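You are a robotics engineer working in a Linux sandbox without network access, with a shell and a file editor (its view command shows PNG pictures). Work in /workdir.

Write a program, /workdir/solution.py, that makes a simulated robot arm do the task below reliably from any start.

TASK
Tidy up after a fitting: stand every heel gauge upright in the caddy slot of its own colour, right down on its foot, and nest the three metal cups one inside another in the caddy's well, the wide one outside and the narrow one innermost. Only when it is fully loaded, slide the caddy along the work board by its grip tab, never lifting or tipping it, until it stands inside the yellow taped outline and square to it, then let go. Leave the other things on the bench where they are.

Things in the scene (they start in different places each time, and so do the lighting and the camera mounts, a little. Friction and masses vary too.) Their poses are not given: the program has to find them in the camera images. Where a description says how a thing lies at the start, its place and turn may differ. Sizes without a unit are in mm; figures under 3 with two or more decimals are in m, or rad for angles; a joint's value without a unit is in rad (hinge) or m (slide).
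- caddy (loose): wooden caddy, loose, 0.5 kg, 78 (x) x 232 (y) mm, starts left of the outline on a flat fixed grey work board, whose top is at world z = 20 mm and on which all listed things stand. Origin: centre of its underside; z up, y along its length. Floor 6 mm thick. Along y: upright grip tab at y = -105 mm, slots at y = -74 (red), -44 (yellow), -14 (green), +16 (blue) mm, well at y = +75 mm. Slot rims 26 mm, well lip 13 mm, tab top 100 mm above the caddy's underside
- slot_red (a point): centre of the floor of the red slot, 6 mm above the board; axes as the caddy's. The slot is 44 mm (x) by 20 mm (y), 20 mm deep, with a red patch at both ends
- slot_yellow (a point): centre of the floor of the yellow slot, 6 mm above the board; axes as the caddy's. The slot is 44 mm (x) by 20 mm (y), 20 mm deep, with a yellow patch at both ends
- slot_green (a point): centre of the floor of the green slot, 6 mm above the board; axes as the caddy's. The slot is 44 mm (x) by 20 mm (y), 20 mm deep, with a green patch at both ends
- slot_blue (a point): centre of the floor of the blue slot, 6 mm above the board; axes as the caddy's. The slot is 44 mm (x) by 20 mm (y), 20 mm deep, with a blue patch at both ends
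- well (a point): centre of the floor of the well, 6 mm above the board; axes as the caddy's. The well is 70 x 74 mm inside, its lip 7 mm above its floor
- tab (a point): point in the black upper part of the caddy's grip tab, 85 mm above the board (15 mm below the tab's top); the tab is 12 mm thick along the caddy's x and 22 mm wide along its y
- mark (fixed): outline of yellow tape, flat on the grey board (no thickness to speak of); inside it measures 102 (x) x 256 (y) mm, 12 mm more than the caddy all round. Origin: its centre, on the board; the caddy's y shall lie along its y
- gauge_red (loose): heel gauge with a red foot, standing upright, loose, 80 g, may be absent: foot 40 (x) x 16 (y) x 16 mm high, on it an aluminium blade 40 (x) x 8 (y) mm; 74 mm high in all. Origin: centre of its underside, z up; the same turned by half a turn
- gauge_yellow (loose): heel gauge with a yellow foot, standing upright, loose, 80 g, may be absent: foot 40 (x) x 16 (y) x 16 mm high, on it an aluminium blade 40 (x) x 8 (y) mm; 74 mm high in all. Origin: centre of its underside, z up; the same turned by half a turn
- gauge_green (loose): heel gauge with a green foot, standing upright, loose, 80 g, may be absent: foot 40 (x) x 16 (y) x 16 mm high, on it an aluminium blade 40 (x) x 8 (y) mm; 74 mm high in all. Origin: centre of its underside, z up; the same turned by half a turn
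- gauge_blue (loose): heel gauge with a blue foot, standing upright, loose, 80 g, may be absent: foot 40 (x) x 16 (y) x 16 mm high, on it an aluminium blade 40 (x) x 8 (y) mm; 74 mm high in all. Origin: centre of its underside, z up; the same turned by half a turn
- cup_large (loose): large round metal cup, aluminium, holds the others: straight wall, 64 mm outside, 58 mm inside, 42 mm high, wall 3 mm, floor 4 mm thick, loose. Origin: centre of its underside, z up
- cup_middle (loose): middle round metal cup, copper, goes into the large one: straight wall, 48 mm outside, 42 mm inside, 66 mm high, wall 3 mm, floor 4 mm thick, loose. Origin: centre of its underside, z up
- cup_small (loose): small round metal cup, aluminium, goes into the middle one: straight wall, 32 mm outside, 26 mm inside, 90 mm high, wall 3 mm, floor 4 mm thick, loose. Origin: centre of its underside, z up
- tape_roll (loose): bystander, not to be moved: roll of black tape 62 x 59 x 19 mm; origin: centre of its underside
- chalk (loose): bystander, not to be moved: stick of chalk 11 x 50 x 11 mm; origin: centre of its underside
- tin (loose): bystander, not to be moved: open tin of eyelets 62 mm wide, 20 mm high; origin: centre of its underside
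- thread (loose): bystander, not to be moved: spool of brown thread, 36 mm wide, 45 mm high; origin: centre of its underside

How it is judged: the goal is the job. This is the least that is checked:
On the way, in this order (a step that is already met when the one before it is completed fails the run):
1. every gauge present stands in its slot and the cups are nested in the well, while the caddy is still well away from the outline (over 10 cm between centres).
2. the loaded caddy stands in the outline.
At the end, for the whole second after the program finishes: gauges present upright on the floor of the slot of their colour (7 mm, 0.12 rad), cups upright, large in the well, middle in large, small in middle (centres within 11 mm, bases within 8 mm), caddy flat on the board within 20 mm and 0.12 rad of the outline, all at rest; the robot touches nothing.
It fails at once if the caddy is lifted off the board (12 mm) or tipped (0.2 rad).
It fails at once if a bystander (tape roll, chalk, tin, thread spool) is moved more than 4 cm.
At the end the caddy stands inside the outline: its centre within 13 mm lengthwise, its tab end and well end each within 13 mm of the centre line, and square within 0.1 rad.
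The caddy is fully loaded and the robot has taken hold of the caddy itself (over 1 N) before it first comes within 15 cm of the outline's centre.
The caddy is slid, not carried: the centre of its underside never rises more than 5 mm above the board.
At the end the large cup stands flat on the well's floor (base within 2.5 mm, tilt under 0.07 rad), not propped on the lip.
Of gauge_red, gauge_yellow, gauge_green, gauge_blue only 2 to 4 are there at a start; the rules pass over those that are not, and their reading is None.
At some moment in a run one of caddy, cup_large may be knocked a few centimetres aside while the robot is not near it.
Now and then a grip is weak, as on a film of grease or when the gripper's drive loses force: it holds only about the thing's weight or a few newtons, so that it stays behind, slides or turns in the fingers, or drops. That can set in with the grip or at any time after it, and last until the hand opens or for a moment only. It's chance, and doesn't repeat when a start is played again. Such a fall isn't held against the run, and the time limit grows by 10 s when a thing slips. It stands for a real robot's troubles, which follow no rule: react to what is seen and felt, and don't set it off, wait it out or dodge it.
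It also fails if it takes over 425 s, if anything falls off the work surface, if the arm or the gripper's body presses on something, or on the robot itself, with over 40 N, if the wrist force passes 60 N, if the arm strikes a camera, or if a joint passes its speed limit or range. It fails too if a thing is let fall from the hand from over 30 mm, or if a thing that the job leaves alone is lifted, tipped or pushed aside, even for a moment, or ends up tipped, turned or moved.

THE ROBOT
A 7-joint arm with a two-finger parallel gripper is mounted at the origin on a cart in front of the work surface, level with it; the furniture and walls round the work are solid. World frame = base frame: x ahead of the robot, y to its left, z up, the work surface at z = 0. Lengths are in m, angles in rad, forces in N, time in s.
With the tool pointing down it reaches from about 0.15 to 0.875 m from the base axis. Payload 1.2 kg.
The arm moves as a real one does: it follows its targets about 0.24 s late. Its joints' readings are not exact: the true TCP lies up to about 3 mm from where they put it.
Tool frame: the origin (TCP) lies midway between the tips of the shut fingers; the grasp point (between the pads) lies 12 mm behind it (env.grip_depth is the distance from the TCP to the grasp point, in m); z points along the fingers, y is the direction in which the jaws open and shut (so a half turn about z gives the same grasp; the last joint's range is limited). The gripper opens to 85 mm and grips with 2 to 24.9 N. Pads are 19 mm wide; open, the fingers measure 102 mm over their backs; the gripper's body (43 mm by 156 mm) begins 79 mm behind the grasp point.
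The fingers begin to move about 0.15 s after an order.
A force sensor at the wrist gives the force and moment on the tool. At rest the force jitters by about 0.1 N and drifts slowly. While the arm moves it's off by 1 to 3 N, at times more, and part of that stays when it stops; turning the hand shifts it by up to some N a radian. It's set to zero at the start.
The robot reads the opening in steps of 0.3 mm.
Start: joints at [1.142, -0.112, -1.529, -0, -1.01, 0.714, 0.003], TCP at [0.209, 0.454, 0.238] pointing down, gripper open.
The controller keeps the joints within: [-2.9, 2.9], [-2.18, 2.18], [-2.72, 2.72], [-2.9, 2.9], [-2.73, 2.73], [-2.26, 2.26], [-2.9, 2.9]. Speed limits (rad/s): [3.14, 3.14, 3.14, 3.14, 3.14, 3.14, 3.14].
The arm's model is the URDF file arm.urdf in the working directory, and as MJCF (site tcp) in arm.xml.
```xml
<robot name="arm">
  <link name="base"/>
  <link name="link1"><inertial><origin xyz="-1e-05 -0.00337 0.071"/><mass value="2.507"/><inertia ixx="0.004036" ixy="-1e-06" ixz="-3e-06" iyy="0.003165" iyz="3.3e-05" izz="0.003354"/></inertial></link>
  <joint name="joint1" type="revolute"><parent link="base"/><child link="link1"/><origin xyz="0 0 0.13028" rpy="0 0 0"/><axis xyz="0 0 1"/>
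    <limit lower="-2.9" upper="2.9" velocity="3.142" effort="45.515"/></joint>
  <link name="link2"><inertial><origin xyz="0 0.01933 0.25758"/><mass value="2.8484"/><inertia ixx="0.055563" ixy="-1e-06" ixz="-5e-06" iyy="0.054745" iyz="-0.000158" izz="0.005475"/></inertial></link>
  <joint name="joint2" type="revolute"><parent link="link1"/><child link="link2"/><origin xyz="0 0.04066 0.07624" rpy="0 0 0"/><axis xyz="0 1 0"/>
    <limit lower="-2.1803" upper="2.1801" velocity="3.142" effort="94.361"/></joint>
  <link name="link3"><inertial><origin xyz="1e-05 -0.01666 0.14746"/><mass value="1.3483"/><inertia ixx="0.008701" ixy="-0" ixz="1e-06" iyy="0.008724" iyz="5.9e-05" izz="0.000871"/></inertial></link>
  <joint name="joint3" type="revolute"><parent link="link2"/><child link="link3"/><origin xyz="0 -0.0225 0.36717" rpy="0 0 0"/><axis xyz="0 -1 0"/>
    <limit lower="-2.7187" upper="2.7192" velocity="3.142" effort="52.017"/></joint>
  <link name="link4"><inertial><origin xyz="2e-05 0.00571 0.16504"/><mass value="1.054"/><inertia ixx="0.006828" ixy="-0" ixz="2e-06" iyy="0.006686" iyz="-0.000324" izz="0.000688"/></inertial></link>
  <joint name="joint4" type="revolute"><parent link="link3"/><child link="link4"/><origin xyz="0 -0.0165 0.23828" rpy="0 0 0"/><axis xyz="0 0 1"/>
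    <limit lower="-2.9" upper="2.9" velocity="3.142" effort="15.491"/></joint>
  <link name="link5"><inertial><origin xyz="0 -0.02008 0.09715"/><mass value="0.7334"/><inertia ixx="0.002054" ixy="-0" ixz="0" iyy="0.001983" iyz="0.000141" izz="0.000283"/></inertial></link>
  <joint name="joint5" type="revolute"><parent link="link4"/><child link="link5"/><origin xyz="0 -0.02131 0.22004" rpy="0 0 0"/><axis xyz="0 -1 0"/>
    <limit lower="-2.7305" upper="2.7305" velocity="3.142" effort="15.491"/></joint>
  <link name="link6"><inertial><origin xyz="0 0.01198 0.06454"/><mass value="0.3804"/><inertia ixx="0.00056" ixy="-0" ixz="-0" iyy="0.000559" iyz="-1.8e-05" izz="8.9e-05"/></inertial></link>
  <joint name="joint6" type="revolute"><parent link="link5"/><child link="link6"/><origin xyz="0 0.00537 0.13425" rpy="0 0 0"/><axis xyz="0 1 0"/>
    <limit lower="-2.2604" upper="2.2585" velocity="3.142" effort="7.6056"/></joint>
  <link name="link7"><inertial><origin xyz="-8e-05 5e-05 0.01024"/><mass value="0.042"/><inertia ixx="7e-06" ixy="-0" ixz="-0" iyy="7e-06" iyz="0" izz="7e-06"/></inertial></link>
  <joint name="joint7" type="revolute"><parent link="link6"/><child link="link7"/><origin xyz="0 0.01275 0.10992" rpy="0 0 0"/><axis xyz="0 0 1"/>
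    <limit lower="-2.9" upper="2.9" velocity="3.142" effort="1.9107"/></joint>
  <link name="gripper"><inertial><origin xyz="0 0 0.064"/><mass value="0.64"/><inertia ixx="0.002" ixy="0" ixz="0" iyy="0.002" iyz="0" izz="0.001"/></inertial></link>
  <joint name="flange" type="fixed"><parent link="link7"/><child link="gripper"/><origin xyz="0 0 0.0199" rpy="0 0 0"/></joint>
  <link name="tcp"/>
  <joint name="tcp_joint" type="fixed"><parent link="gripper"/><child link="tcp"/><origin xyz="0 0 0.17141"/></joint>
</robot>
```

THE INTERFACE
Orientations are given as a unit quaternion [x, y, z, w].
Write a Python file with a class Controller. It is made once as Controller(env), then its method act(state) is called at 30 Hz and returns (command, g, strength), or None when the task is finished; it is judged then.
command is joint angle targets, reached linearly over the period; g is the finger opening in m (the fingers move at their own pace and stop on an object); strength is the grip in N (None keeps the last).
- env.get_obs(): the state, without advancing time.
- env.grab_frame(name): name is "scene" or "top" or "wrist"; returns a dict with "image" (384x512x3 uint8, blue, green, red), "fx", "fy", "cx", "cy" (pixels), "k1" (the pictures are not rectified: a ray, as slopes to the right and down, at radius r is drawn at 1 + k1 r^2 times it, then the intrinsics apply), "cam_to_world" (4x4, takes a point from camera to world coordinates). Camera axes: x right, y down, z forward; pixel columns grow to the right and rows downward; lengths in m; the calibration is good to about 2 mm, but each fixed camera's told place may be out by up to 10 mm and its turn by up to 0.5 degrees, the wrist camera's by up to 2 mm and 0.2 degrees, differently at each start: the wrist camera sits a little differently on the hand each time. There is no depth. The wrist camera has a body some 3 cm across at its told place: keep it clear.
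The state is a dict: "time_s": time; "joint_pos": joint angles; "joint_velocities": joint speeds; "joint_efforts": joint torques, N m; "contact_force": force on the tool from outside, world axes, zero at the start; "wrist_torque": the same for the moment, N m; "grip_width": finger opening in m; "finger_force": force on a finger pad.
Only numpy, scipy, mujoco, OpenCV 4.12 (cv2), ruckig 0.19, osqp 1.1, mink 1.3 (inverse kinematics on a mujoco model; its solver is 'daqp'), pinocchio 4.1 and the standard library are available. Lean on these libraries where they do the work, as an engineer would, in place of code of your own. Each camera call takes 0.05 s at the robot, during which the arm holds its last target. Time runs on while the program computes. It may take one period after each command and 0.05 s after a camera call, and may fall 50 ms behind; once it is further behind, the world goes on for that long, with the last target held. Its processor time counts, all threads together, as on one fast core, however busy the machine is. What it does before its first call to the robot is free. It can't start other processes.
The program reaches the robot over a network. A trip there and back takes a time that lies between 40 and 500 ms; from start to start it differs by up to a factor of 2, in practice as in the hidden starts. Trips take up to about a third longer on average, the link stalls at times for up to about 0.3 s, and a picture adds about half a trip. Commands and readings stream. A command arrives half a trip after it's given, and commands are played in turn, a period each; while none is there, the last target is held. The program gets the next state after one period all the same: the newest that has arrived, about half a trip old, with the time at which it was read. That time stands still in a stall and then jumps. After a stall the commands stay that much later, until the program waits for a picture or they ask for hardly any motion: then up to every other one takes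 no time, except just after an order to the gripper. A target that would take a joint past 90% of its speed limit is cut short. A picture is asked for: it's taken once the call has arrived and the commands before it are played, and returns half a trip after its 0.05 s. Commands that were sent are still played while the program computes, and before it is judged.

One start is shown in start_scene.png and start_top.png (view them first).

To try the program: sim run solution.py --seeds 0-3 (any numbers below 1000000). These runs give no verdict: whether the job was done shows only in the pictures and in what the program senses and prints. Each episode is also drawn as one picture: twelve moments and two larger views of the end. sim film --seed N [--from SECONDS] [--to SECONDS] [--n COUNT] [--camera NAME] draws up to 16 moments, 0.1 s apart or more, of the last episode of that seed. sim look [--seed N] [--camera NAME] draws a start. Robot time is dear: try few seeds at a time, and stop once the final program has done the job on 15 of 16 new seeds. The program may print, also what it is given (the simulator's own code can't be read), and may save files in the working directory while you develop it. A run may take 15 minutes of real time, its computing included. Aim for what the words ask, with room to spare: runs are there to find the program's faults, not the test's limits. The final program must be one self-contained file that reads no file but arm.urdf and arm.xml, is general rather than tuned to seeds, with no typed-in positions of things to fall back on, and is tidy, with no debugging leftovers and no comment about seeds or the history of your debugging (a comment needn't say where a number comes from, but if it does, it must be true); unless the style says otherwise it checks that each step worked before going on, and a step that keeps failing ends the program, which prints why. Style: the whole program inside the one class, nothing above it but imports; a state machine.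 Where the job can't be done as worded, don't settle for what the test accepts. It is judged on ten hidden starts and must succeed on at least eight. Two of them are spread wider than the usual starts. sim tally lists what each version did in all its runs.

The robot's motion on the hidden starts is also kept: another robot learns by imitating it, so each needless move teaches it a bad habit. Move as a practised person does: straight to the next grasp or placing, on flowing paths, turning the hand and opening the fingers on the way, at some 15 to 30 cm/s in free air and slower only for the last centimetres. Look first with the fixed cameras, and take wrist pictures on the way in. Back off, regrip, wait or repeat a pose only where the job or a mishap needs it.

```bash
cd /workdir; ls -la; cat arm.xml; sim --help; nproc; python -V
```

View /workdir/start_scene.png

View /workdir/start_top.png

```text
total 664
drwxr-xr-x  3 agent agent   4096 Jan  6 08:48 .
drwxr-xr-x 23 root  root    4096 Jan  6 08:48 ..
-rw-r--r--  1 agent agent   3453 Jan  1  1970 arm.urdf
-rw-r--r--  1 agent agent   2393 Jan  1  1970 arm.xml
drwxr-xr-x  2 agent agent   4096 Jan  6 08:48 pics
-rw-r--r--  1 agent agent 335712 Jan  1  1970 start_scene.png
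-rw-r--r--  1 agent agent 323321 Jan  1  1970 start_top.png
<mujoco model="arm">
  <compiler angle="radian" eulerseq="XYZ"/>
  <worldbody>
    <body name="link1" pos="0 0 0.13028" euler="0 0 0">
      <joint name="joint1" axis="0 0 1" range="-2.9 2.9" armature="0.241"/>
      <inertial pos="-1e-05 -0.00337 0.071" mass="2.507" fullinertia="0.004036 0.003165 0.003354 -1e-06 -3e-06 3.3e-05"/>
      <body name="link2" pos="0 0.04066 0.07624" euler="0 0 0">
        <joint name="joint2" axis="0 1 0" range="-2.1803 2.1801" armature="0.462"/>
        <inertial pos="0 0.01933 0.25758" mass="2.8484" fullinertia="0.055563 0.054745 0.005475 -1e-06 -5e-06 -0.000158"/>
        <body name="link3" pos="0 -0.0225 0.36717" euler="0 0 0">
          <joint name="joint3" axis="0 -1 0" range="-2.7187 2.7192" armature="0.164"/>
          <inertial pos="1e-05 -0.01666 0.14746" mass="1.3483" fullinertia="0.008701 0.008724 0.000871 -0 1e-06 5.9e-05"/>
          <body name="link4" pos="0 -0.0165 0.23828" euler="0 0 0">
            <joint name="joint4" axis="0 0 1" range="-2.9 2.9" armature="0.0331"/>
            <inertial pos="2e-05 0.00571 0.16504" mass="1.054" fullinertia="0.006828 0.006686 0.000688 -0 2e-06 -0.000324"/>
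            <body name="link5" pos="0 -0.02131 0.22004" euler="0 0 0">
              <joint name="joint5" axis="0 -1 0" range="-2.7305 2.7305" armature="0.033"/>
              <inertial pos="0 -0.02008 0.09715" mass="0.7334" fullinertia="0.002054 0.001983 0.000283 -0 0 0.000141"/>
              <body name="link6" pos="0 0.00537 0.13425" euler="0 0 0">
                <joint name="joint6" axis="0 1 0" range="-2.2604 2.2585" armature="0.0154"/>
                <inertial pos="0 0.01198 0.06454" mass="0.3804" fullinertia="0.00056 0.000559 8.9e-05 -0 -0 -1.8e-05"/>
                <body name="link7" pos="0 0.01275 0.10992" euler="0 0 0">
                  <joint name="joint7" axis="0 0 1" range="-2.9 2.9" armature="0.00176"/>
                  <inertial pos="-8e-05 5e-05 0.01024" mass="0.042" fullinertia="7e-06 7e-06 7e-06 -0 -0 0"/>
                  <body name="gripper" pos="0 0 0.0199" euler="0 0 0">
                    <inertial pos="0 0 0.064" mass="0.64" diaginertia="0.002 0.002 0.001"/>
                    <site name="tcp" pos="0 0 0.17141"/>
                  </body>
                </body>
              </body>
            </body>
          </body>
        </body>
      </body>
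    </body>
  </worldbody>
</mujoco>usage: sim [-h] {run,look,film,tally} ...

positional arguments:
  {run,look,film,tally}

options:
  -h, --help            show this help message and exit
4
Python 3.13.15
```

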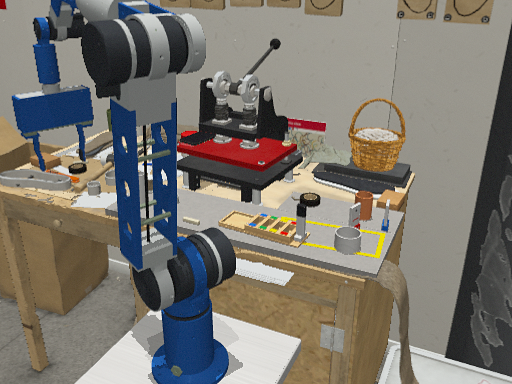

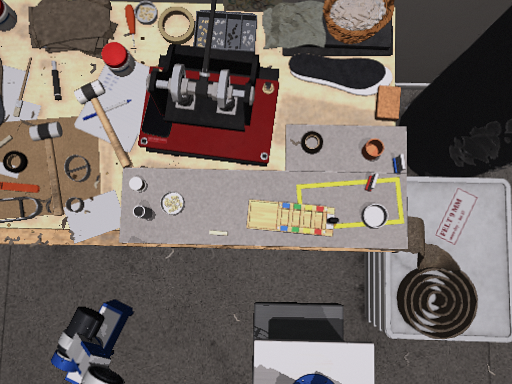

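```bash
cd /workdir; for c in run look film tally; do sim $c --help; done; ls pics; sim tally; for s in 0 1 2 3; do sim look --seed $s --camera top; done; sim look --seed 0 --camera wrist; ls pics
```

```text
usage: sim run [-h] [--seeds SEEDS] [--film] program

positional arguments:
  program

options:
  -h, --help     show this help message and exit
  --seeds SEEDS
  --film
usage: sim look [-h] [--seed SEED] [--camera CAMERA]

options:
  -h, --help       show this help message and exit
  --seed SEED
  --camera CAMERA
usage: sim film [-h] [--seed SEED] [--from START] [--to STOP] [--n N]
                [--camera CAMERA]

options:
  -h, --help       show this help message and exit
  --seed SEED
  --from START
  --to STOP
  --n N
  --camera CAMERA
usage: sim tally [-h] [program]

positional arguments:
  program

options:
  -h, --help  show this help message and exit
no runs yet
picture: /workdir/pics/look_1.png
picture: /workdir/pics/look_2.png
picture: /workdir/pics/look_3.png
picture: /workdir/pics/look_4.png
picture: /workdir/pics/look_5.png
look_1.png
look_2.png
look_3.png
look_4.png
look_5.png
```

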